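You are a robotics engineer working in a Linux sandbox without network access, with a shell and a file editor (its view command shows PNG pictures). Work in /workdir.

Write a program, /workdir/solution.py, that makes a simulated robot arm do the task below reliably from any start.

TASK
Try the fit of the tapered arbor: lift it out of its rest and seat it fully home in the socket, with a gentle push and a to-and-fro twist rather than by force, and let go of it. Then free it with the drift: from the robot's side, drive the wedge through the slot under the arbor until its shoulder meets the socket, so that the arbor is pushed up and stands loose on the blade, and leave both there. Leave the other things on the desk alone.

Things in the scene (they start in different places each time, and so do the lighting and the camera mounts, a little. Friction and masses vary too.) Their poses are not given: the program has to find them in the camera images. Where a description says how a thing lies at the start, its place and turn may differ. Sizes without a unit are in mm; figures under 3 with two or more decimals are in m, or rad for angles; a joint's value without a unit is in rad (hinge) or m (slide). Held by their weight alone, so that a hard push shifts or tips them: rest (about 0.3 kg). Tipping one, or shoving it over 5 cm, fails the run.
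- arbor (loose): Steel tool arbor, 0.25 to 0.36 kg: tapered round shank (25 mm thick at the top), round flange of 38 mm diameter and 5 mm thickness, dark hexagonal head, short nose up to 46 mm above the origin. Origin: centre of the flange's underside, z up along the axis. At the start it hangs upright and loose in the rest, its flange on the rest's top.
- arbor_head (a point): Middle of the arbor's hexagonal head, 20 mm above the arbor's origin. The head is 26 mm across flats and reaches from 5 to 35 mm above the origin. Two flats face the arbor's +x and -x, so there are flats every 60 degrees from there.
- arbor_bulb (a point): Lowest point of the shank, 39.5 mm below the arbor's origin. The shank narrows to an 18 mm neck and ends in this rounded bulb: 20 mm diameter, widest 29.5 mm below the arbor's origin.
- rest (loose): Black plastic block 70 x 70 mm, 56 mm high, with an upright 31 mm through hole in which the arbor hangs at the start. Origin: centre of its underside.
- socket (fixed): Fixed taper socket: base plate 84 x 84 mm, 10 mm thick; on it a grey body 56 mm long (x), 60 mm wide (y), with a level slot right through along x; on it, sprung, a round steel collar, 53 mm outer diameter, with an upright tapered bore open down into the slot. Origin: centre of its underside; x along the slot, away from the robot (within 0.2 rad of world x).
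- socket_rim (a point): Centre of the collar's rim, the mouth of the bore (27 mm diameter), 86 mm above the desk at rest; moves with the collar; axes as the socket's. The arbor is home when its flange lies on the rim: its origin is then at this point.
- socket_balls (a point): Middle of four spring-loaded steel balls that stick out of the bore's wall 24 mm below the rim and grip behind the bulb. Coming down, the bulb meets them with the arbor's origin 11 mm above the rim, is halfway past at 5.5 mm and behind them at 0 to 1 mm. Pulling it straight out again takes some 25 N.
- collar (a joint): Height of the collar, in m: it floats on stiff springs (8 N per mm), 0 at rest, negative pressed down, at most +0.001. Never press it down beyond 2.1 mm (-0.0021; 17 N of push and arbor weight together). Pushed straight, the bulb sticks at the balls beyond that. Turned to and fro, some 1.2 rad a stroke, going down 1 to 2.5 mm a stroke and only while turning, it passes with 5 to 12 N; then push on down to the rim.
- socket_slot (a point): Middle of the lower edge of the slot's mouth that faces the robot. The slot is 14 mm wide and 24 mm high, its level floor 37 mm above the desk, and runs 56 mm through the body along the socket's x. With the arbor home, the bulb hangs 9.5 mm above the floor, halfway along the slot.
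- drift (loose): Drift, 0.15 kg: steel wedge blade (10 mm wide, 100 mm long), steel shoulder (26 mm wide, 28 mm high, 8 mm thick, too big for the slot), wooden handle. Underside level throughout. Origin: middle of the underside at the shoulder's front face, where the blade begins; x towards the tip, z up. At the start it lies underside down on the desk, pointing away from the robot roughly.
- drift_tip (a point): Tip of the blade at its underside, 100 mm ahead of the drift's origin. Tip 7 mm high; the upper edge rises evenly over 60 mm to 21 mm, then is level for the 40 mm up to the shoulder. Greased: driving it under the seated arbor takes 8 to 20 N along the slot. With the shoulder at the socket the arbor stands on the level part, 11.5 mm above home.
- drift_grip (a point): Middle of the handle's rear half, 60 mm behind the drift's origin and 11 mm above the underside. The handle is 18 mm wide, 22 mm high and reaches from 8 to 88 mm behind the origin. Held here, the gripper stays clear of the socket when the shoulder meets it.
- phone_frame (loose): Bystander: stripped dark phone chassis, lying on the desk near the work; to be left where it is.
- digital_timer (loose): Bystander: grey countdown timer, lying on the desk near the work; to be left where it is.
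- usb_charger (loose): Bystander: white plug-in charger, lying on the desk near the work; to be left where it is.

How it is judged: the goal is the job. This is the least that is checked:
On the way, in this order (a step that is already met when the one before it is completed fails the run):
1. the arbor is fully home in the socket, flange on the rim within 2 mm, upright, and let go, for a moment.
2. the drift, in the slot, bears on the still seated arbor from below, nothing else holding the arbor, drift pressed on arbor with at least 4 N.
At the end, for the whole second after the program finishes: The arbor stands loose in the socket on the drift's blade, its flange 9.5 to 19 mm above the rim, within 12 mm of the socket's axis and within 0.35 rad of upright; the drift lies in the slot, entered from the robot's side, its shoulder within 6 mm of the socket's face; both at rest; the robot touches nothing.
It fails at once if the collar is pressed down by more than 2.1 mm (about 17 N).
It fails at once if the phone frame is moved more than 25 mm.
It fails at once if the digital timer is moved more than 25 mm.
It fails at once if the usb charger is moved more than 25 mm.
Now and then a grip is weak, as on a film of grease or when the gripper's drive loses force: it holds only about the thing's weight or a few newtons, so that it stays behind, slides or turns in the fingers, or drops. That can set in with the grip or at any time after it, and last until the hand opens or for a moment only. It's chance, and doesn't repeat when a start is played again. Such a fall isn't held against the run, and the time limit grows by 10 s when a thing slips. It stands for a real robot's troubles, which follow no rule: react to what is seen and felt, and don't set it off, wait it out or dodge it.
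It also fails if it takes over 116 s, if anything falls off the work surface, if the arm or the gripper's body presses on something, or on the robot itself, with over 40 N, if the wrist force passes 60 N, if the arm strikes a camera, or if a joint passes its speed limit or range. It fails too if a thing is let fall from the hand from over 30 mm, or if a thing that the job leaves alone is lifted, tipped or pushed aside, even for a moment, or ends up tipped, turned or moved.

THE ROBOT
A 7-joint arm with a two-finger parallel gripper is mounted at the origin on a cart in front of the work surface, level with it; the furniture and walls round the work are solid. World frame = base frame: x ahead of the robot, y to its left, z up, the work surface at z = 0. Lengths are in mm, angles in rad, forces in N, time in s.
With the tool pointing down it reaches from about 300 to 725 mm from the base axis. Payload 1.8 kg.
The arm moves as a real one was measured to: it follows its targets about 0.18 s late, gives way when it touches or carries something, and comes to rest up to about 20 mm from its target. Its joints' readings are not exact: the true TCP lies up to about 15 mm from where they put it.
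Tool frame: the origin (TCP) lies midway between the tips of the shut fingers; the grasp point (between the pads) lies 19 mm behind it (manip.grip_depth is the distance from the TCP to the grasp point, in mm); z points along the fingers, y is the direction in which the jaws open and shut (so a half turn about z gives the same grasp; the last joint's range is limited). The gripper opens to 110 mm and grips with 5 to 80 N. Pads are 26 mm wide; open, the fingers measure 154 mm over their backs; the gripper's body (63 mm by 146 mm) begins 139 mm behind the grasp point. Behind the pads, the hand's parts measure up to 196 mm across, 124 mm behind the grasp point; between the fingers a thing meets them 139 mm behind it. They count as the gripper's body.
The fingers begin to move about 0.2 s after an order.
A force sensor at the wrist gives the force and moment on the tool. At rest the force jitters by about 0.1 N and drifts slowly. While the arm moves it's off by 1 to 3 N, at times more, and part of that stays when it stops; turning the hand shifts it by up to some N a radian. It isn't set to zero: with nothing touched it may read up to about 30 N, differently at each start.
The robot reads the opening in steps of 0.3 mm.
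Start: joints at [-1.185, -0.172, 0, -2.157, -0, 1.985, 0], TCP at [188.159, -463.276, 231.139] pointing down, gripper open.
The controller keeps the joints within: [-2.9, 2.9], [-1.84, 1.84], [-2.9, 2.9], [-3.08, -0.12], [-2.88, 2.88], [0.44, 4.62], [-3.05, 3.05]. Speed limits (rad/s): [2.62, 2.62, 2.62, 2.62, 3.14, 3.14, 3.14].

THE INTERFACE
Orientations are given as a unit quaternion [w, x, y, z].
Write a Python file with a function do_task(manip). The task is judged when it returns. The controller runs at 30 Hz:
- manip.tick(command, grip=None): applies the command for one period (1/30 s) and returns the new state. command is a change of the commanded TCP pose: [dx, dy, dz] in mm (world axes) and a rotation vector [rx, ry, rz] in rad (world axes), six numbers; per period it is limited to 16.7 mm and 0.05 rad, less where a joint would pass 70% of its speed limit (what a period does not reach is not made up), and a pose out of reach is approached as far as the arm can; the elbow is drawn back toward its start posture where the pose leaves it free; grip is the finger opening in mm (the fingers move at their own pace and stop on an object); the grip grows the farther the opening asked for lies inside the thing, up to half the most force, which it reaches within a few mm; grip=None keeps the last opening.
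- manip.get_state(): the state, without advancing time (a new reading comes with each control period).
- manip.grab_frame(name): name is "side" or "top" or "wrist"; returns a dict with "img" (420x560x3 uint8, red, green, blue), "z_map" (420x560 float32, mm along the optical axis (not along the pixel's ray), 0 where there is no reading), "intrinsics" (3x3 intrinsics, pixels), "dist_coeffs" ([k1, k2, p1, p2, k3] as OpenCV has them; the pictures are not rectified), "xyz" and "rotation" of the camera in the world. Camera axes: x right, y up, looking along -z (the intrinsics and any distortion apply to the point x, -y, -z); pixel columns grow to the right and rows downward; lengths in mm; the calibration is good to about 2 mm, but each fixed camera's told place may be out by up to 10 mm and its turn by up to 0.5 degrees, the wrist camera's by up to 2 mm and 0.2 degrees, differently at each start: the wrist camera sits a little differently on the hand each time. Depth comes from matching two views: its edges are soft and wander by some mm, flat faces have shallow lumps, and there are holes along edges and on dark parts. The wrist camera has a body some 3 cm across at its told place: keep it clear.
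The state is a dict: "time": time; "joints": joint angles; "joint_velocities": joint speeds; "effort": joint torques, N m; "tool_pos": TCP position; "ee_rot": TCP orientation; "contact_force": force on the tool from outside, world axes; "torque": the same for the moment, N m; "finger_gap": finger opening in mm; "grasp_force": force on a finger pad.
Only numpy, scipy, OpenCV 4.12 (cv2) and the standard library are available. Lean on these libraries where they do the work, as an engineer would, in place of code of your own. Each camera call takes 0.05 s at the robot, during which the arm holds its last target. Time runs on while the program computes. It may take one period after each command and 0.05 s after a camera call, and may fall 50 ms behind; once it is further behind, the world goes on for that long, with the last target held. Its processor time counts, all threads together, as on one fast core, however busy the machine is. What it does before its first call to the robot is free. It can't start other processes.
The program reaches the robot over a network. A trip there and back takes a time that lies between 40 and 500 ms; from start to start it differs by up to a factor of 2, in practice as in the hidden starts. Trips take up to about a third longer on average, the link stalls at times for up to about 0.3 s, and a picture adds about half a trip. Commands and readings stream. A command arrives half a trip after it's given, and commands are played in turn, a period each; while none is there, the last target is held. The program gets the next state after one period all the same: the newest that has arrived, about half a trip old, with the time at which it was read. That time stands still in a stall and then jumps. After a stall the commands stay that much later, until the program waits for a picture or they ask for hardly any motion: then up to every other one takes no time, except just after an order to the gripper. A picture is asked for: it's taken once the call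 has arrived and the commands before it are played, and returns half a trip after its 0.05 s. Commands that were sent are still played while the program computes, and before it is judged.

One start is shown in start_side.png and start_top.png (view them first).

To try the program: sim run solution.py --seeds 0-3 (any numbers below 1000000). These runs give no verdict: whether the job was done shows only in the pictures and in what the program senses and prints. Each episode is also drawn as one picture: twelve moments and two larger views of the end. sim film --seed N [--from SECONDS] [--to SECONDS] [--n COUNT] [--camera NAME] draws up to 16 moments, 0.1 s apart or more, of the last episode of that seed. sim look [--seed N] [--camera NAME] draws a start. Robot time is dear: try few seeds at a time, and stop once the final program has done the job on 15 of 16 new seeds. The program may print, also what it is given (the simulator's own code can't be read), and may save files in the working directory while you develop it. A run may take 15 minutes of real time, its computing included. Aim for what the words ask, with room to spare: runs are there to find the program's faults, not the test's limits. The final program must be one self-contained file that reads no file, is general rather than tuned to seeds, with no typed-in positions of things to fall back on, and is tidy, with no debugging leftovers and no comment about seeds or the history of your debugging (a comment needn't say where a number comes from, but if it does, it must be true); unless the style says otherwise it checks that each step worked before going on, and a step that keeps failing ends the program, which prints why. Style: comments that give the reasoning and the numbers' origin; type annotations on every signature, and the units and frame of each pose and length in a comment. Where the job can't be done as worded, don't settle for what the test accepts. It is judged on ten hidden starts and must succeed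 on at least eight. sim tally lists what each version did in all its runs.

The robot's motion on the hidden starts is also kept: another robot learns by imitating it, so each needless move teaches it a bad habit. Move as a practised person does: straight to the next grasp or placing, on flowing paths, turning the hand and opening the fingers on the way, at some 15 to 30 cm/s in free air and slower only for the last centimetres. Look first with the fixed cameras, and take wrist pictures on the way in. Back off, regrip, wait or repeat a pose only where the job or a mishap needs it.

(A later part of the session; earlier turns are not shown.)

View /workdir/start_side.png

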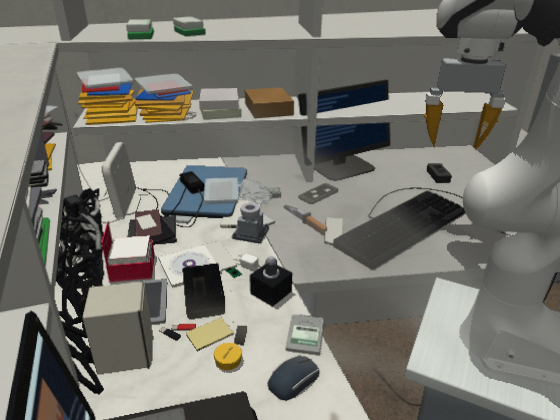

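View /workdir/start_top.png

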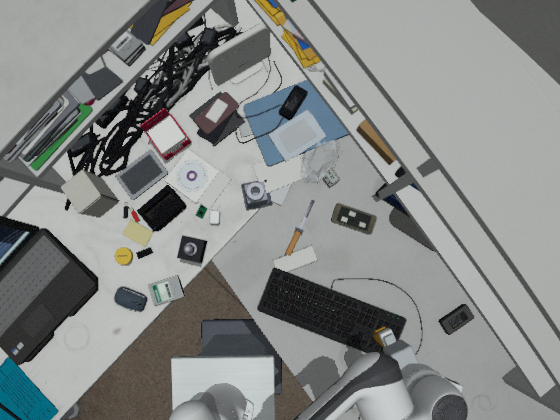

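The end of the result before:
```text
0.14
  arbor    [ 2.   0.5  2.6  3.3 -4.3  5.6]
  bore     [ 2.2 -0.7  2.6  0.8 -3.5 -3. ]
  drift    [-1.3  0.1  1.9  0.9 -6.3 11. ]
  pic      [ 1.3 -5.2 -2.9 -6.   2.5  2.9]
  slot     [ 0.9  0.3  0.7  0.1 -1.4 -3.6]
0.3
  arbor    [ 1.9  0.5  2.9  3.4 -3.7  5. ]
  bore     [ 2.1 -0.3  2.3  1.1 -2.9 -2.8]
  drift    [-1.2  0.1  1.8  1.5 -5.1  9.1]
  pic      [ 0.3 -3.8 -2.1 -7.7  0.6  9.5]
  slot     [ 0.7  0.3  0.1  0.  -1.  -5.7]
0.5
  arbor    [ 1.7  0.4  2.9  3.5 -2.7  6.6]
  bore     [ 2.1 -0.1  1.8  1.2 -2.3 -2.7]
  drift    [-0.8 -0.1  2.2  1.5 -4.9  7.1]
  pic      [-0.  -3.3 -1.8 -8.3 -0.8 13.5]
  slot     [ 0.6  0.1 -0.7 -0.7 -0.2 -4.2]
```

```bash
cd /workdir; python3 - <<'E'
import sys;sys.path.insert(0,'dev')
from common import *
np.set_printoptions(precision=4,suppress=True)
for fn in ('499004','483612'):
  log,fr=pickle.load(open('data/c1_%s.pkl'%fn,'rb'))
  for tag,i,f,s in fr[1:7]:
    Rt=q2R(s['ee_rot']);print(tag,Rt.T@(f['xyz']-s['tool_pos']), Ro.from_matrix(Rt.T@q2R(f['rotation'])).as_rotvec())
E
cat > src/c_see.py <<'E'

# ---------------------------------------------------------------- seeing

_RAYS: dict[bytes, Array] = {}


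def camera_points(frame: dict) -> Array:
    """Each pixel's point (mm) in the camera's frame; NaN where there is no depth."""
    depth = frame["z_map"]
    key = frame["intrinsics"].tobytes()
    if key not in _RAYS:
        x, y = cv2.initInverseRectificationMap(
            frame["intrinsics"], frame["dist_coeffs"], np.eye(3), np.eye(3), depth.shape[::-1], cv2.CV_32FC1)
        _RAYS[key] = np.dstack([x, -y, -np.ones_like(x)])
    return _RAYS[key] * np.where(depth > 0, depth, np.float32("nan"))[..., None]


def desk_level(frame: dict, camera: Pose, pivot: Array) -> tuple[Array, float]:
    """The turn about pivot (mm) that levels the desk, and the desk's told height (mm) there.

    camera and pivot are as told; the band round the plane narrows until only bare desk is left.
    """
    points = camera.at(camera_points(frame)[::5, ::5].reshape(-1, 3))
    points = points[(np.abs(points[:, 2]) < 30) & (np.linalg.norm(points[:, :2] - pivot[:2], axis=1) < 600)]
    if len(points) < 300:
        raise Failure("the desk is not in the picture")
    basis = np.c_[points[:, :2] - pivot[:2], np.ones(len(points))]
    plane = np.array([0, 0, np.percentile(points[:, 2], 40)])
    for band in (12, 8, 5, 3, 2, 1.5, 1.5, 1.5):
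        near = np.abs(basis @ plane - points[:, 2]) < band
        plane = np.linalg.lstsq(basis[near], points[near, 2], rcond=None)[0]
    return turn([-plane[1], plane[0], 0]), float(plane[2])


def line(a: Sequence[float], b: Sequence[float], spacing: float = 2.0) -> Array:
    """Edge samples between two points (mm): rows of position and unit tangent."""
    start, span = np.array(a, float), np.subtract(b, a)
    length = np.linalg.norm(span)
    count = max(2, round(length / spacing))
    shares = (np.arange(count)[:, None] + 0.5) / count
    return np.c_[start + shares * span, np.tile(span / length, (count, 1))]


def circle(radius: float, z: float, count: int = 48) -> Array:
    """Edge samples round the z axis (mm)."""
    angles = np.arange(count) * 2 * np.pi / count
    c, s, zero = np.cos(angles), np.sin(angles), np.zeros(count)
    return np.c_[radius * c, radius * s, zero + z, -s, c, zero]


def polygon(corners: Sequence[Sequence[float]], spacing: float = 2.0) -> Array:
    """Edge samples round a closed outline (mm)."""
    return np.vstack([line(a, b, spacing) for a, b in zip(corners, [*corners[1:], corners[0]])])


def rectangle(x0: float, x1: float, half_width: float, z: float) -> Array:
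    """Edge samples round a level rectangle that is symmetric in y (mm)."""
    return polygon([(x0, -half_width, z), (x1, -half_width, z), (x1, half_width, z), (x0, half_width, z)])


def hexagon(z: float) -> Array:
    """Edge samples round the arbor's head at the height z (mm, arbor frame)."""
    radius = HEAD_WIDTH / np.sqrt(3)
    return polygon([(radius * np.cos(a), radius * np.sin(a), z) for a in np.pi / 6 + np.arange(6) * np.pi / 3], 1.5)


# The edges that show from above, each in its thing's own frame (mm).
FLANGE_EDGES = circle(19, 5, 72)
HEAD_EDGES = np.vstack([hexagon(5), hexagon(35)])
COLLAR_EDGES = np.vstack([circle(26.5, RIM, 60), circle(13.5, RIM, 40)])
BODY_EDGES = np.vstack([rectangle(-MOUTH, MOUTH, 30, BODY_TOP), rectangle(-42, 42, 42, 10)])
MOUTH_EDGES = np.vstack(
    [line((-MOUTH, side * 7, SLOT_FLOOR), (-MOUTH, side * 7, BODY_TOP), 1.0) for side in (-1, 1)]
    + [line((-MOUTH, side * 30, 10), (-MOUTH, side * 30, BODY_TOP)) for side in (-1, 1)]
    + [line((-MOUTH, -7, SLOT_FLOOR), (-MOUTH, 7, SLOT_FLOOR)), line((-MOUTH, -30, 10), (-MOUTH, 30, 10))])
BLADE_EDGES = np.vstack([polygon([(0, -5, 21), (40, -5, 21), (BLADE, -5, 7), (BLADE, 5, 7), (40, 5, 21), (0, 5, 21)]),
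                         rectangle(-8, 0, 13, 28)])
HANDLE_EDGES = rectangle(-88, -8, HANDLE_WIDTH / 2, 22)


class View:
    """One picture with its camera's world pose and, for the wrist's, the TCP's at that time."""

    def __init__(self, frame: dict, camera: Pose, hand: Optional[Pose] = None) -> None:
        self.frame, self.camera, self.hand = frame, camera, hand
        # World point (mm) of each pixel.
        self.points = camera_points(frame) @ camera.R.T.astype(np.float32) + camera.p.astype(np.float32)
        # Gradients of the logarithm make an edge as strong in the hand's shadow as in the light.
        tones = cv2.GaussianBlur(cv2.log(frame["img"].astype(np.float32) + 14), (0, 0), 0.6)
        gx, gy = (cv2.Sobel(tones, cv2.CV_32F, dx, 1 - dx, scale=1 / 8) for dx in (1, 0))
        self._gradients = gx, gy

    def project(self, points: Array) -> tuple[Array, Array]:
        """Pixels (column, row) and depths (mm) of world points (mm)."""
        seen = self.camera.local(points)
        depth = -seen[..., 2]
        flat = seen[..., :2] * [1, -1] / depth[..., None]
        k1, k2, _, _, k3 = self.frame["dist_coeffs"]
        r2 = (flat ** 2).sum(axis=-1, keepdims=True)
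        matrix = self.frame["intrinsics"]
        return flat * (1 + r2 * (k1 + r2 * (k2 + r2 * k3))) * np.diag(matrix)[:2] + matrix[:2, 2], depth

    def near(self, centre: Array, radius: float, low: float, high: float) -> Array:
        """World points within radius of centre in plan, between two heights (all mm)."""
        x, y, z = np.moveaxis(self.points, -1, 0)
        return self.points[((x - centre[0]) ** 2 + (y - centre[1]) ** 2 < radius ** 2) & (z > low) & (z < high)]

    def orange(self) -> Array:
        """Mask of the pixels with the colour of the drift's handle."""
        return cv2.inRange(cv2.cvtColor(self.frame["img"], cv2.COLOR_RGB2HSV), (6, 105, 35), (19, 255, 255)) > 0

    def visible(self, edges: Array, pose: Pose, margin: float = 12.0) -> Array:
        """The edge samples of a thing at a world pose that lie in the picture, unhidden by margin (mm)."""
        pixels, depth = self.project(pose.at(edges[:, :3]))
        size = np.array(self.frame["z_map"].shape[::-1])
        column, row = np.clip(pixels.round().astype(int), 0, size - 1).T
        measured = self.frame["z_map"][row, column]
        inside = ((pixels > 3) & (pixels < size - 4)).all(axis=1)
        return edges[inside & ((measured == 0) | (measured > depth - margin))]

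    def edge_support(self, edges: Array, positions: Array, rotations: Array) -> Array:
        """For each candidate world pose (mm), how well the picture shows the edges there, 0 to 1."""
        points = edges[:, :3] @ rotations.transpose(0, 2, 1) + positions[:, None]
        pixels = self.project(points)[0].astype(np.float32)
        tangents = self.project(points + edges[:, 3:] @ rotations.transpose(0, 2, 1))[0] - pixels
        tx, ty = np.moveaxis(tangents / np.linalg.norm(tangents, axis=-1, keepdims=True), -1, 0).astype(np.float32)
        gx, gy = (cv2.remap(g, pixels, None, cv2.INTER_LINEAR) for g in self._gradients)
        across = np.abs(gx * ty[..., None] - gy * tx[..., None]).mean(axis=-1)
        along = np.abs(gx * tx[..., None] + gy * ty[..., None]).mean(axis=-1)
        # Saturation keeps a few hard shadow edges from outvoting a faint but complete outline.
        strength = np.maximum(across - along, 0)
        return (strength / (strength + 0.05)).mean(axis=1)

    def fit(self, edges: Array, guess: Pose, reach: Sequence[float], steps: int = 5) -> tuple[Pose, float]:
        """The world pose near the guess that best lays the edges on the picture's, and its support.

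        reach bounds the search on each of the thing's own axes: x, y, z in mm, then turns in rad.
        """
        if len(edges) < 10:
            return guess, 0.0
        span, best, support = np.array(reach, float), np.zeros(6), 0.0
        for _ in range(4):
            grid = [np.linspace(-half, half, steps) if half else [0.0] for half in span]
            changes = best + np.array(list(itertools.product(*grid)))
            scores = self.edge_support(edges, guess.at(changes[:, :3]),
                                       guess.R @ Rotation.from_rotvec(changes[:, 3:]).as_matrix())
            best, support = changes[np.argmax(scores)], float(scores.max())
            span, steps = span * 1.6 / (steps - 1), 5 if np.count_nonzero(span) < 4 else 3
        return guess @ Pose(best[:3], turn(best[3:])), support


def survey(frame: dict) -> View:
    """A fixed camera's picture in world coordinates, with the desk brought to z = 0."""
    camera = Pose(np.array(frame["xyz"], float), from_quaternion(frame["rotation"]))
    below = camera.p * [1, 1, 0]
    tilt, height = desk_level(frame, camera, below)
    return View(frame, Pose(below + tilt @ (camera.p - below) - UP * height, tilt @ camera.R))


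def find_profile(top: View, rings: Sequence[tuple[float, float, float, float]], name: str) -> Array:
    """World position (mm) of the place in reach that best matches a round height profile.

    Each ring is (inner radius, outer radius, lowest z, highest z), mm.
    """
    x, y, z = np.moveaxis(top.points, -1, 0)
    pixel = (top.camera.p[2] - REST_TOP) / top.frame["intrinsics"][0, 0]  # mm a pixel
    offsets = np.arange(-26, 27) * pixel
    radius = np.hypot(*np.meshgrid(offsets, offsets))
    valid = np.isfinite(z)
    score = np.ones(z.shape, np.float32)
    for inner, outer, low, high in rings:
        kernel = ((radius >= inner) & (radius <= outer)).astype(np.float32)
        # A hole in the depth counts as half a match.
        score *= cv2.filter2D(((z > low) & (z < high)) + np.float32(0.5) * ~valid, -1, kernel / kernel.sum())
    score[~(valid & (np.hypot(x, y) > 280) & (np.hypot(x, y) < 780) & (x > 0))] = 0
    row, column = np.unravel_index(np.argmax(cv2.GaussianBlur(score, (0, 0), 1.0)), z.shape)
    if score[row, column] < 0.15:
        raise Failure(f"the top camera does not show the {name}")
    return np.nanmean(top.points[row - 1:row + 2, column - 1:column + 2], axis=(0, 1)).astype(float) * [1, 1, 0]


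def spot_rest(top: View) -> Array:
    """Rough world position (mm) of the rest: the arbor's head, the block's top, then desk."""
    return find_profile(top, [(0, 8, 76, 120), (22, 31, 40, 72), (54, 66, -25, 32)], "arbor in its rest")


def spot_socket(top: View) -> Array:
    """Rough world position (mm) of the socket: the collar's rim, then desk."""
    return find_profile(top, [(14, 24, 68, 105), (0, 5, 25, 84), (50, 62, -25, 36)], "socket")


def spot_drift(view: View, expected: Optional[Array] = None) -> Pose:
    """Rough world pose of the drift on the desk, from its handle: an orange bar 80 by 18 mm.

    With an expected world position (mm), a handle that is partly hidden will do.
    """
    x, y, z = np.moveaxis(view.points, -1, 0)
    in_reach = (z > -12) & (z < 40) & (np.hypot(x, y) > 250) & (np.hypot(x, y) < 750)
    mask = cv2.morphologyEx((view.orange() & in_reach).astype(np.uint8), cv2.MORPH_CLOSE, np.ones((3, 3), np.uint8))
    count, labels, stats, _ = cv2.connectedComponentsWithStats(mask)
    best, least = None, 1.0
    for label in np.flatnonzero(stats[1:, cv2.CC_STAT_AREA] >= 40) + 1:
        points = view.points[(labels == label) & in_reach].astype(float)
        # Sliding each point along its ray to the handle's top takes out the depth's noise.
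        rays = points - view.camera.p
        flat = (view.camera.p + rays * ((20 - view.camera.p[2]) / rays[:, 2:]))[:, :2]
        variances, axes = np.linalg.eigh(np.cov(flat.T))
        width, length = np.sqrt(12 * variances)
        heading = axes[:, 1] * np.sign(axes[:, 1] @ flat.mean(axis=0))
        middle = flat.mean(axis=0)
        origin = middle + heading * (np.percentile((flat - middle) @ heading, 99) + 8)
        misfit = max(abs(length - 80) / (30 if expected is None else 55), abs(width - 20) / 14)
        if misfit < least and (expected is None or np.linalg.norm(origin - expected[:2]) < 100):
            best, least = upright([*origin, 0], np.arctan2(heading[1], heading[0])), misfit
    if best is None:
        raise Failure("the drift's handle is not in the picture")
    return best


def find_nose(view: View, around: Array, radius: float, low: float, high: float) -> Optional[Array]:
    """World position (mm) of the flat top of the arbor's nose: the highest patch in a region (mm)."""
    points = view.near(around, radius, low, high)
    if len(points) < 60:
        return None
    top = points[points[:, 2] > np.sort(points[:, 2])[-40] - 4]
    centre = np.median(top, axis=0)
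    flat = points[np.linalg.norm(points[:, :2] - centre[:2], axis=1) < 4]
    return np.r_[centre[:2], np.median(flat[:, 2])].astype(float) if len(flat) >= 15 else None


def measure_arbor(view: View, nose: Array) -> Pose:
    """World pose of the upright arbor whose nose is at a world position (mm); yaw modulo 60 degrees."""
    def facing(edges: Array, pose: Pose) -> Array:
        # The head hides the far side of the flange and of its own foot.
        towards = pose.local(view.camera.p)[:2]
        outwards = np.c_[edges[:, 4], -edges[:, 3]]
        return edges[(edges[:, 2] > 20) | (outwards @ towards > -0.2 * np.linalg.norm(towards))]

    pose = upright(nose - UP * NOSE, 0.0)
    pose = view.fit(facing(FLANGE_EDGES, pose), pose, (3, 3, 0, 0, 0, 0), steps=7)[0]
    candidates = [upright(pose.p, yaw) for yaw in np.arange(20) * np.pi / 60]
    pose = max(candidates, key=lambda c: view.edge_support(facing(HEAD_EDGES, c), c.p[None], c.R[None])[0])
    return view.fit(facing(np.vstack([FLANGE_EDGES, HEAD_EDGES]), pose), pose, (0.8, 0.8, 0, 0, 0, 0.06), steps=3)[0]


def measure_socket(view: View, around: Array) -> Pose:
    """World pose of the empty socket, seen whole from above near a world position (mm)."""
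    centre = around
    for radius in (50, 32):
        rim = view.near(centre, radius, RIM - 5, RIM + 5)
        if len(rim) < 500:
            raise Failure("the wrist camera does not show the socket's collar")
        centre = rim.mean(axis=0)
    pose = upright([*centre[:2], np.median(rim[:, 2]) - RIM], 0.0)
    pose, support = view.fit(view.visible(COLLAR_EDGES, pose), pose, (4, 4, 0, 0, 0, 0), steps=9)
    if support < 0.2:
        raise Failure("the collar's outline is not where its depth is")
    # The slot runs within 0.2 rad of world x.
    candidates = [upright(pose.p, yaw) for yaw in np.linspace(-0.26, 0.26, 27)]
    pose = max(candidates, key=lambda c: view.edge_support(view.visible(BODY_EDGES, c), c.p[None], c.R[None])[0])
    return view.fit(view.visible(BODY_EDGES, pose), pose, (0, 0, 0, 0, 0, 0.02))[0]


def measure_drift(view: View, guess: Pose) -> Pose:
    """World pose of the drift that lies level near a guessed world pose."""
    edges = np.vstack([BLADE_EDGES, HANDLE_EDGES])
    return view.fit(view.visible(edges, guess), guess, (4, 2.5, 0, 0, 0, 0.05), steps=7)[0]
E
python3 - <<'E'
s=open('/workdir/src/b_arm.py').read()
s=s.replace('self.mount','MOUNT').replace('''TO_MM = np''','''# The wrist camera's told pose in the tool frame, from its told pose and the TCP's with the arm at rest.
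MOUNT = Pose(np.array([81.25, -11.14, -220.98]), turn([2.0398, 2.0407, 0.2519]))
TO_MM = np''')
open('/workdir/src/b_arm.py','w').write(s)
E
cat > dev/lib.py <<'E'
from common import *
import types,sys,time,os
np.set_printoptions(precision=2,suppress=True,linewidth=170)
S=types.ModuleType('S');sys.modules['S']=S
exec(compile(open('solution.py').read() if not os.path.exists('src') else ''.join(open(f).read() for f in sorted(glob.glob('src/*.py'))),'sol','exec'),S.__dict__)
def view(f):
    cam=S.Pose(np.array(f['xyz']),q2R(f['rotation']));hand=cam@S.MOUNT.inverse();t,h=S.desk_level(f,cam,hand.p)
    hw=S.Pose(hand.p-S.UP*h,t@hand.R);return S.View(f,hw@S.MOUNT,hw)
def draw(v,items,centre,half=60,size=380,txt=''):
    c=v.project(np.array(centre,float))[0];k=size/(2*half)
    M=np.array([[k,0,size/2-k*c[0]],[0,k,size/2-k*c[1]]]);g=v.frame['img'][...,::-1]
    im=cv2.warpAffine((255*(g/255.)**.6).astype(np.uint8),M,(size,size),flags=cv2.INTER_CUBIC)
    for e,p in items:
        for u in v.project(p.at(e[:,:3]))[0]: cv2.circle(im,tuple(((u*k+M[:,2])*8).astype(int).tolist()),6,(0,0,255),-1,cv2.LINE_AA,3)
    cv2.putText(im,txt,(3,14),0,.5,(0,255,0));return im
def sheet(ims,fn,n=5):
    ims=ims+[np.zeros_like(ims[0])]*(-len(ims)%n);cv2.imwrite(fn,np.vstack([np.hstack(ims[i:i+n]) for i in range(0,len(ims),n)]))
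E
cat > dev/t_see.py <<'E'
from lib import *
ims=[]
for fn in ('499004','483612'):
  log,fr=pickle.load(open('data/c1_%s.pkl'%fn,'rb'))
  t=time.process_time();top=S.survey(fr[0][2]);r=S.spot_rest(top);so=S.spot_socket(top);d=S.spot_drift(top);print(r,so,d.p,d.yaw,time.process_time()-t)
  for tag,i,f,s in fr[2:]:
    t=time.process_time();v=view(f);t1=time.process_time()
    if tag.startswith('rest'):
        n=S.find_nose(v,r,35,80,120);a=S.measure_arbor(v,n);print(tag,n,a.p,round(S.wrap(a.yaw,np.pi/3),3),end=' ');t2=time.process_time();ims.append(draw(v,[(S.FLANGE_EDGES,a),(S.HEAD_EDGES,a)],a.p+[0,0,20],35,txt=tag))
    elif tag=='sock55':
        a=S.measure_socket(v,so);print(tag,a.p,a.yaw,end=' ');t2=time.process_time();ims.append(draw(v,[(S.COLLAR_EDGES,a),(v.visible(S.BODY_EDGES,a),a)],a.p+[0,0,50],txt=tag));sk=a
    elif tag in('drift',):
        g=S.spot_drift(v,d.p);a=S.measure_drift(v,g);print(tag,g.p,g.yaw,a.p,a.yaw,end=' ');t2=time.process_time();ims.append(draw(v,[(S.BLADE_EDGES,a),(S.HANDLE_EDGES,a)],a.p,110,txt=tag))
        ims.append(draw(v,[(S.BODY_EDGES,sk),(S.MOUTH_EDGES,sk)],sk.at([-28,0,30]),txt=tag))
    elif tag=='slot': ims.append(draw(v,[(S.BODY_EDGES,sk),(S.MOUTH_EDGES,sk)],sk.at([-28,0,10]),txt=tag));continue
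    else: continue
    print('t %.3f %.3f'%(t1-t,t2-t1))
  ims.append(ims[0]*0)
sheet(ims,'pics/m.png')
E
python3 dev/t_see.py
```

```text
start [  81.2593  -11.1497 -220.9561] [2.0897 2.0906 0.2606]
rest_moving [  74.2497   -0.7464 -223.3361] [2.0717 2.1121 0.2541]
rest200 [  81.2704  -11.1404 -220.9852] [2.0898 2.0907 0.2602]
rest135 [  81.2635  -11.1163 -220.96  ] [2.0898 2.0906 0.2608]
rest135y+ [  81.2559  -11.1274 -220.9491] [2.0897 2.0906 0.2606]
rest135y- [  81.2593  -11.158  -220.9703] [2.0898 2.0906 0.2606]
start [  81.259   -11.1544 -220.9505] [2.0897 2.0906 0.2606]
rest_moving [  75.9952   -1.5648 -222.871 ] [2.075  2.1103 0.2568]
rest200 [  81.3061  -11.1488 -220.8816] [2.0898 2.0906 0.2603]
rest135 [  81.2679  -11.1224 -220.8933] [2.0898 2.0905 0.2608]
rest135y+ [  81.2716  -11.1263 -220.9665] [2.0894 2.0909 0.2606]
rest135y- [  81.2634  -11.1503 -220.9617] [2.0898 2.0906 0.2603]
[519.93 131.97   0.  ] [ 674.89 -128.68    0.  ] [ 547.18 -310.41    0.  ] 0.18258192566598475 0.13719872899999996
rest_moving [512.88 128.68 101.96] [512.44 128.97  55.96] -0.357 t 0.054 0.026
rest200 [513.56 129.4  101.47] [512.79 129.64  55.47] -0.396 t 0.011 0.019
rest135 [513.66 130.1  101.76] [513.15 130.3   55.76] -0.343 t 0.009 0.018
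rest135y+ [515.23 129.68 101.85] [513.65 129.89  55.85] -0.352 t 0.010 0.017
rest135y- [513.69 130.77 101.93] [513.59 131.57  55.93] -0.348 t 0.008 0.018
sock55 [ 665.6  -142.4    -0.49] -0.20176 t 0.009 0.015
drift [ 541.88 -318.04    0.  ] 0.20229805785153798 [ 543.98 -319.63    0.  ] 0.1845647245182047 t 0.008 0.042
[498.16 126.51   0.  ] [ 649.81 -111.16    0.  ] [ 509.11 -262.73    0.  ] 0.33247355551219643 0.0850473679999999
rest_moving [495.3  123.23 103.07] [495.34 124.47  57.07] 0.403 t 0.009 0.018
rest200 [496.42 124.43 103.14] [495.69 124.41  57.14] 0.415 t 0.009 0.018
rest135 [497.25 125.73 102.74] [496.15 125.34  56.74] 0.417 t 0.009 0.018
rest135y+ [497.98 124.98 102.65] [497.02 124.64  56.65] 0.452 t 0.009 0.018
rest135y- [497.01 127.11 102.7 ] [496.5  127.34  56.7 ] 0.446 t 0.009 0.017
sock55 [ 640.65 -124.14    0.32] -0.16000000000000003 t 0.010 0.015
drift [ 499.69 -273.99    0.  ] 0.38337790132422234 [ 502.13 -274.      0.  ] 0.3299112346575556 t 0.009 0.039
```

```bash
cd /workdir; sed -i 's/np.array(\[81.25, -11.14, -220.98\]), turn(\[2.0398, 2.0407, 0.2519\])/np.array([81.26, -11.14, -220.96]), turn([2.0898, 2.0906, 0.2606])/' src/b_arm.py; python3 dev/t_see.py
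```

View /workdir/pics/m.png

```text
[519.93 131.97   0.  ] [ 674.89 -128.68    0.  ] [ 547.18 -310.41    0.  ] 0.18258192566598475 0.16426598400000003
rest_moving [512.83 128.75 101.96] [512.38 129.04  55.96] -0.357 t 0.057 0.027
rest200 [513.5  129.46 101.47] [512.73 129.7   55.47] -0.396 t 0.014 0.027
rest135 [513.6  130.15 101.76] [513.08 130.35  55.76] -0.343 t 0.013 0.027
rest135y+ [515.17 129.74 101.85] [513.6  129.94  55.85] -0.352 t 0.014 0.024
rest135y- [513.61 130.83 101.93] [513.51 131.62  55.93] -0.348 t 0.012 0.025
sock55 [ 665.57 -142.33   -0.48] -0.20176 t 0.013 0.023
drift [ 541.87 -317.97    0.  ] 0.202298076249416 [ 543.97 -319.56    0.  ] 0.18456474291608269 t 0.012 0.055
[498.16 126.51   0.  ] [ 649.81 -111.16    0.  ] [ 509.11 -262.73    0.  ] 0.33247355551219643 0.11295475600000016
rest_moving [495.24 123.31 103.07] [495.28 124.55  57.07] 0.403 t 0.012 0.025
rest200 [496.36 124.51 103.14] [495.63 124.49  57.14] 0.415 t 0.012 0.024
rest135 [497.19 125.8  102.74] [496.09 125.41  56.74] 0.417 t 0.012 0.025
rest135y+ [497.91 125.04 102.65] [496.96 124.7   56.65] 0.452 t 0.014 0.028
rest135y- [496.94 127.18 102.7 ] [496.43 127.41  56.7 ] 0.446 t 0.013 0.025
sock55 [ 640.69 -124.05    0.32] -0.16064 t 0.014 0.025
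drift [ 499.68 -273.91    0.  ] 0.3833779280085439 [ 502.12 -273.91    0.  ] 0.32991126134187726 t 0.013 0.051
```

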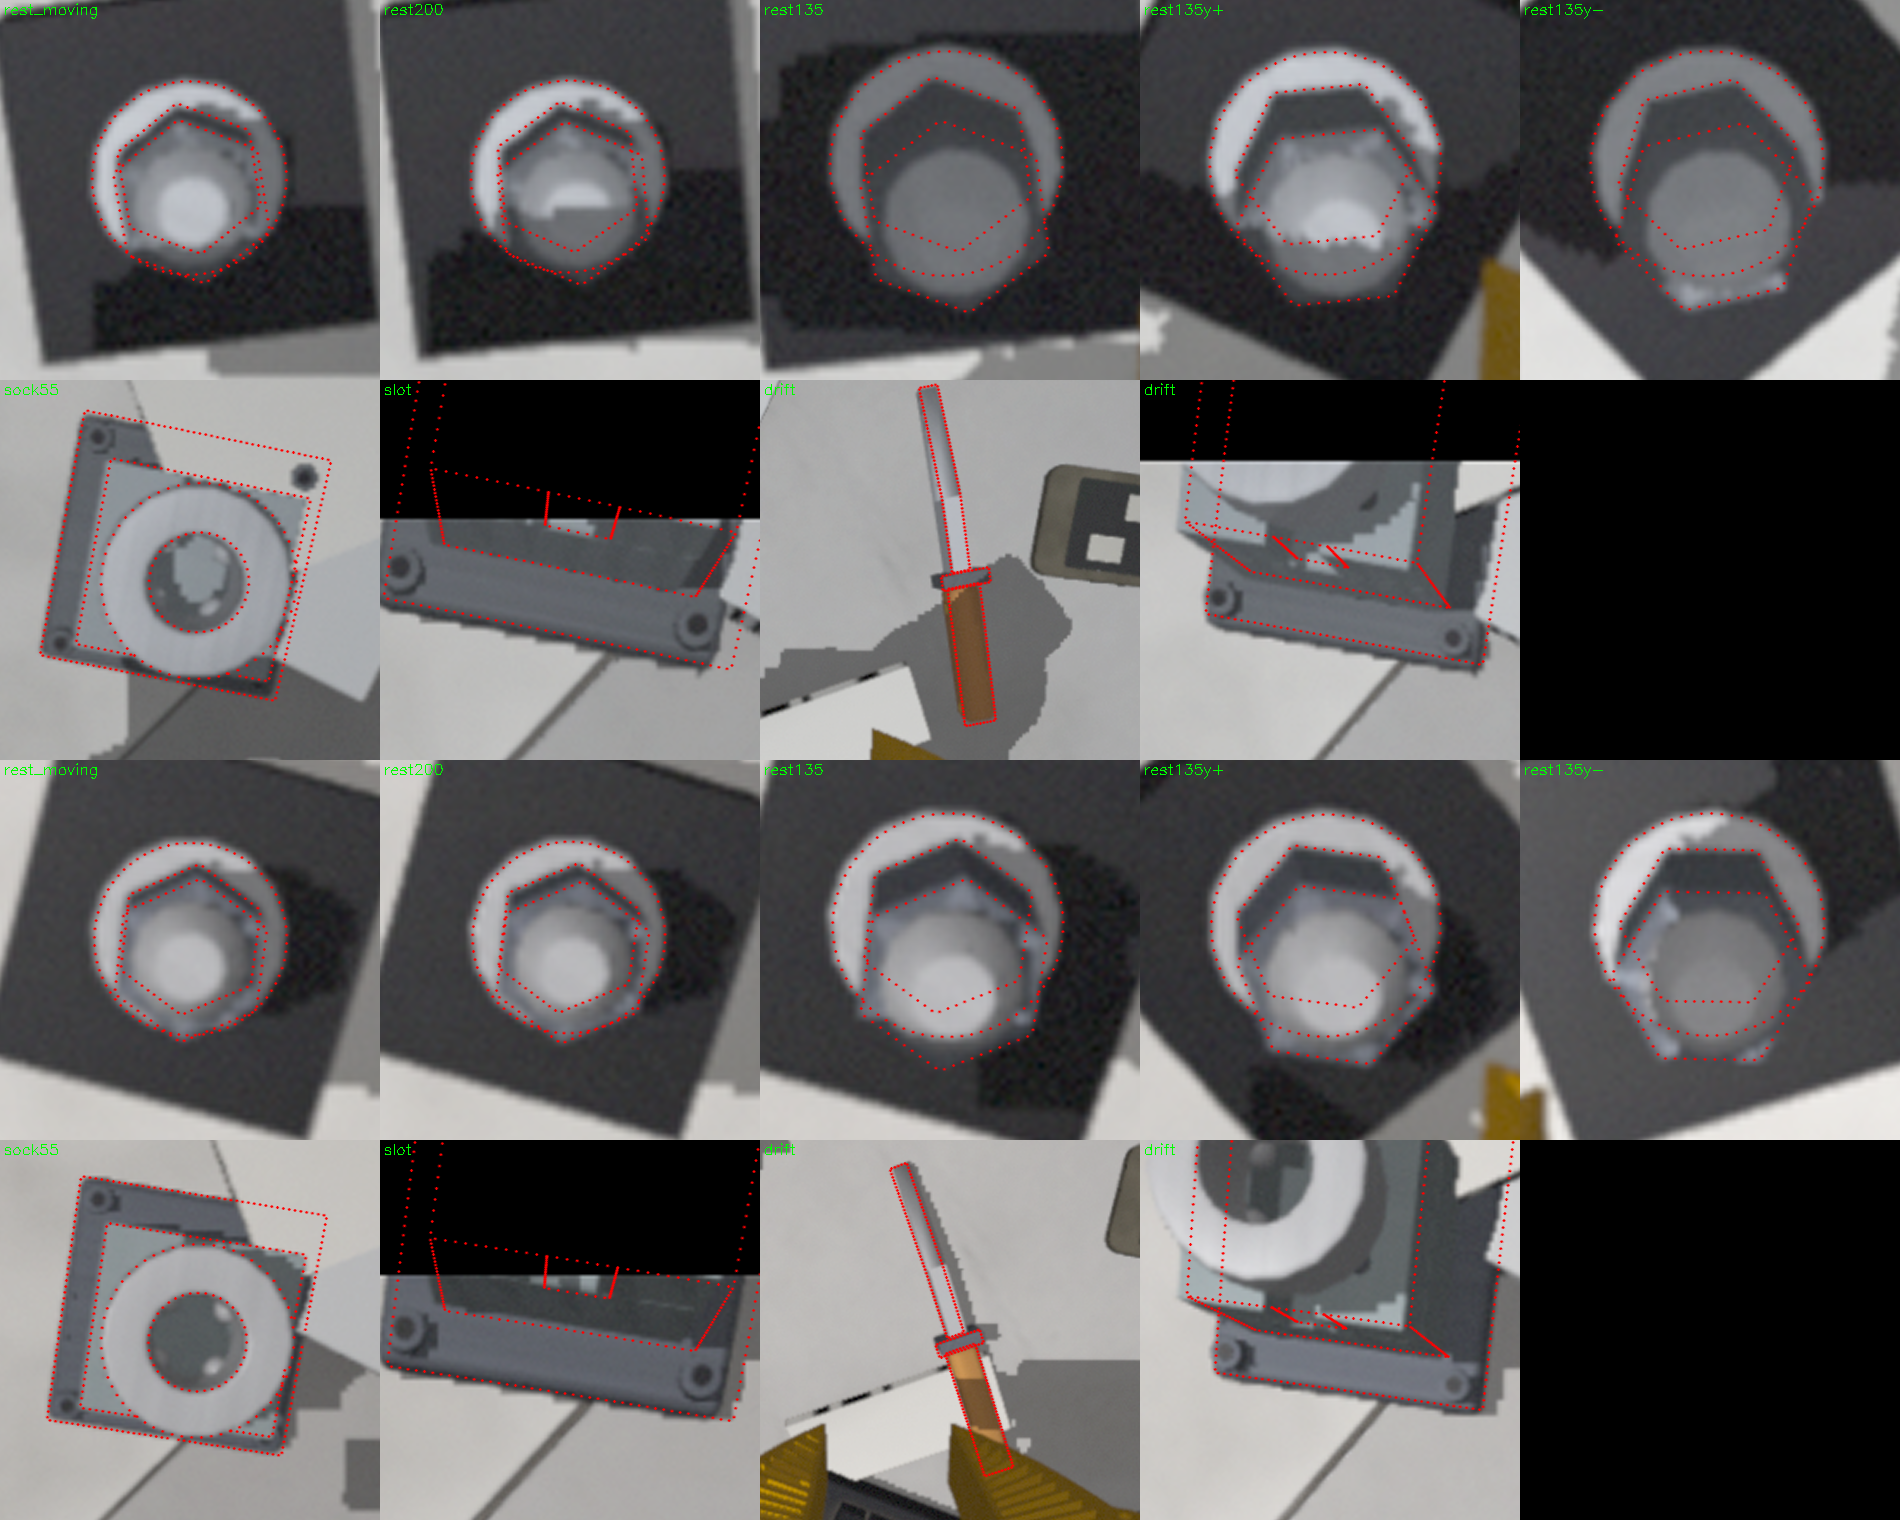

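```bash
cd /workdir; cat > src/d_task.py <<'E'

FLIP = np.diag([1.0, -1, -1])
def do_task(manip):
    arm = Arm(manip)
    top = survey(arm.picture("top"))
    rest, socket_place, drift = spot_rest(top), spot_socket(top), spot_drift(top)
    arm.follow(curve(arm.goal, hand_down(rest + [-12, -8, REST_TOP + NOSE + 35], 0.0), [rest + [-30, -130, 175]], speed=290), grip=56)
    view = arm.look()
    arbor = measure_arbor(view, find_nose(view, rest, 35, 80, 120))
    yaw = wrap(arbor.yaw + np.pi / 2, np.pi / 3)
    grasp = hand_down(arbor.p + UP * 9, yaw)
    arm.follow(curve(arm.goal, grasp, [grasp.p + UP * 55], speed=120, ramp=0.7, turned_by=0.7))
    ok = arm.hold(lambda: arm.state["grasp_force"] > 15 and arm.gap < 32, 1.5, grip=HEAD_WIDTH - 10)
    print("grip", ok, arm.gap, arm.state["grasp_force"], arm.pose.local(arbor.p), grasp.minus(arm.pose))
    held = Pose(arm.pose.local(arbor.p) * [1, 0, 1], FLIP)
    arm.weight = 3.0
    heading = (socket_place - rest) / np.linalg.norm(socket_place - rest)
    look = hand_down(socket_place - 45 * heading + [-15, 0, RIM + BULB + 9 + 18], 0.0)
    arm.follow(curve(arm.goal, look, [grasp.p + UP * 95] * 3, ramp=0.7))
    view = arm.look()
    arm.zero_force()
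    socket = measure_socket(view, socket_place)
    nose = find_nose(view, (view.hand @ held).at([0, 0, NOSE]), 9, view.hand.p[2], view.hand.p[2] + 50)
    print("held", held.p, view.hand.local(nose - UP * NOSE), socket.p, socket.yaw)
    held = Pose(view.hand.local(nose - UP * NOSE), FLIP)
    rim = socket.at([0, 0, RIM])
    hand = lambda h, y: upright(rim + UP * h, y) @ held.inverse()
    height = lambda: (arm.pose @ held).p[2] - rim[2]
    over = hand(BULB + 16, 0.3).p
    arm.follow(curve(arm.goal, hand(BALLS_MET + 5, 0.6), [over + UP * 6] * 4, speed=75, ramp=0.7))
    level, push, want = BALLS_MET + 5, 0.0, 5.0
    for stroke in range(9):
        side = (-1) ** stroke
        h0 = height()
        for share in progress(0.92, 0.3):
            level = max(level - 6 * DT, min(level, height() - 1.0))
            push = float(np.clip(push + np.clip(0.7 / arm.delay * (want - arm.force[2]), -20, 4) * DT, 0, 12))
            arm.step(hand(level, side * (0.6 - 1.2 * share)), push=-UP * push, trim=NO_AXES)
        print(stroke, round(height(), 1), round(level, 1), round(push, 1), arm.force.round(1))
        if stroke and h0 - height() < 1: want = min(want + 1.5, 10)
        if height() < 0.5 and h0 - height() < 0.5: break
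    for share in progress(0.2, 0.3):
        arm.step(hand(height() * share + level * (1 - share), side * -0.6), push=-UP * push * (1 - share), trim=NO_AXES)
    arm.weight = 0
    arm.hold(lambda: False, 0.3, grip=50)
    view = arm.look()
    print("nose", find_nose(view, rim, 14, RIM + 30, RIM + 70) - rim - UP * NOSE)
    arm.follow(curve(arm.goal, arm.goal.shifted(UP * 60)))
    arm.look()
E
cat > dev/shim.py <<'E'


import pickle as _pk, traceback as _tb
_do = do_task
class _Proxy:
    def __init__(s, m): s.m = m; s.log = []; s.fr = []; s.grip_depth = m.grip_depth
    def get_state(s): return s.m.get_state()
    def tick(s, c, grip=None):
        st = s.m.tick(c, _HOOK(s, grip)); a = _ARM[0]
        s.log.append(dict(st, grip=grip, goal=(a.goal.p, a.goal.R), pose=(a.pose.p, a.pose.R), cmd=(a._command.p, a._command.R), trim=a._trim.copy(), F=a.force, push=_PUSH[0], slide=a._sliding.copy(), delay=a.delay)); return st
    def grab_frame(s, n):
        f = s.m.grab_frame(n); s.fr.append((n, len(s.log), f)); return f
_ARM = [None]; _PUSH = [np.zeros(3)]; _step = Arm.step
def _HOOK(s, grip): return grip
def _st(self, goal, grip=None, push=(0, 0, 0), **k):
    _ARM[0] = self; _PUSH[0] = np.array(push, float); return _step(self, goal, grip, push, **k)
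Arm.step = _st
def do_task(manip):
    np.set_printoptions(precision=2, suppress=True, linewidth=170)
    p = _Proxy(manip)
    try: _do(p)
    except Exception: print(_tb.format_exc())
    finally:
        name = 'data/r_%s_%d.pkl' % (_TAG, int(p.fr[0][2]['xyz'][0] * 1000)); _pk.dump((p.log, p.fr), open(name, 'wb')); print(name)
E
cat > dev/go.sh <<'E'
#!/bin/bash
# usage: go.sh tag seeds [extra file]
cd /workdir; (cat src/*.py dev/shim.py; echo "_TAG='$1'"; [ -n "$3" ] && cat $3) > dev/run.py; sim run dev/run.py --seeds $2
E
chmod +x dev/go.sh
cat > dev/pl.py <<'E'
from common import *
import sys
log,fr=pickle.load(open(sys.argv[1],'rb'));xr=tuple(map(float,sys.argv[2:4])) or None
t=np.array([l['time'] for l in log]);G=np.array([l['goal'][0] for l in log]);P=np.array([l['pose'][0] for l in log])
def eul(R): return Ro.from_matrix(R@np.diag([1.,-1,-1])).as_euler('xyz')
GE=np.array([eul(l['goal'][1]) for l in log]);PE=np.array([eul(l['pose'][1]) for l in log])
F=np.array([l['contact_force']-log[0]['contact_force'] for l in log]) if 'raw' in sys.argv else np.array([l['F'] for l in log]);U=np.array([l['push'] for l in log])
plot([(n+' goal, pose',t,np.c_[G[:,k],P[:,k]]) for k,n in enumerate('xyz')]+[('roll pitch',t,np.c_[GE[:,:2],PE[:,:2]]),('yaw',t,np.c_[GE[:,2],PE[:,2]]),('F xyz, |push|',t,np.c_[F,np.linalg.norm(U,axis=1)]),('gap, grasp',t,[(min(l['finger_gap'],60),l['grasp_force']) for l in log])],'pics/p.png',xr=xr,Hh=200)
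print([(n,round(t[min(i,len(t)-1)],1)) for n,i,f in fr])
E
dev/go.sh a 0
```

```text
seed 0: ran (25.19 s, 0.16 s of it while the program computed)
  peaks (forces smoothed over 0.04 s; joint_speed as a share of its limit): {'wrist_N': 10.52, 'joint_speed': 0.4}
  printed:
    grip True 24.48 16.445810288423672 [2.54 0.05 6.35] [ 2.5   0.39  2.64  0.   -0.   -0.  ]
    held [2.54 0.   6.35] [4.27 0.22 6.32] [ 665.77 -140.68   -0.55] -0.194
    0 14.2 14.2 2.7 [-0.2 -0.7  0.8]
    1 9.4 8.5 5.9 [0.5 0.5 5.5]
    2 8.4 7.4 2.2 [-2.1 -0.2  8.6]
    3 9.2 7.4 0.7 [-1.6 -0.2  5.5]
    4 9.2 7.4 3.7 [-0.7 -0.4  6.2]
    5 8.5 7.4 6.6 [ 0.7 -0.3  6.8]
    6 7.1 6.2 8.0 [-0.8 -0.3 10.7]
    7 4.5 3.6 8.6 [ 0.4 -0.2  7.3]
    8 -1.7 -2.8 9.2 [-2.5 -0.7 13.8]
    nose [ 1.22 -0.56 -0.24]
    data/r_a_499004.pkl
seed 0 drawn, picture: /workdir/pics/film_5_0.png
1 run
```

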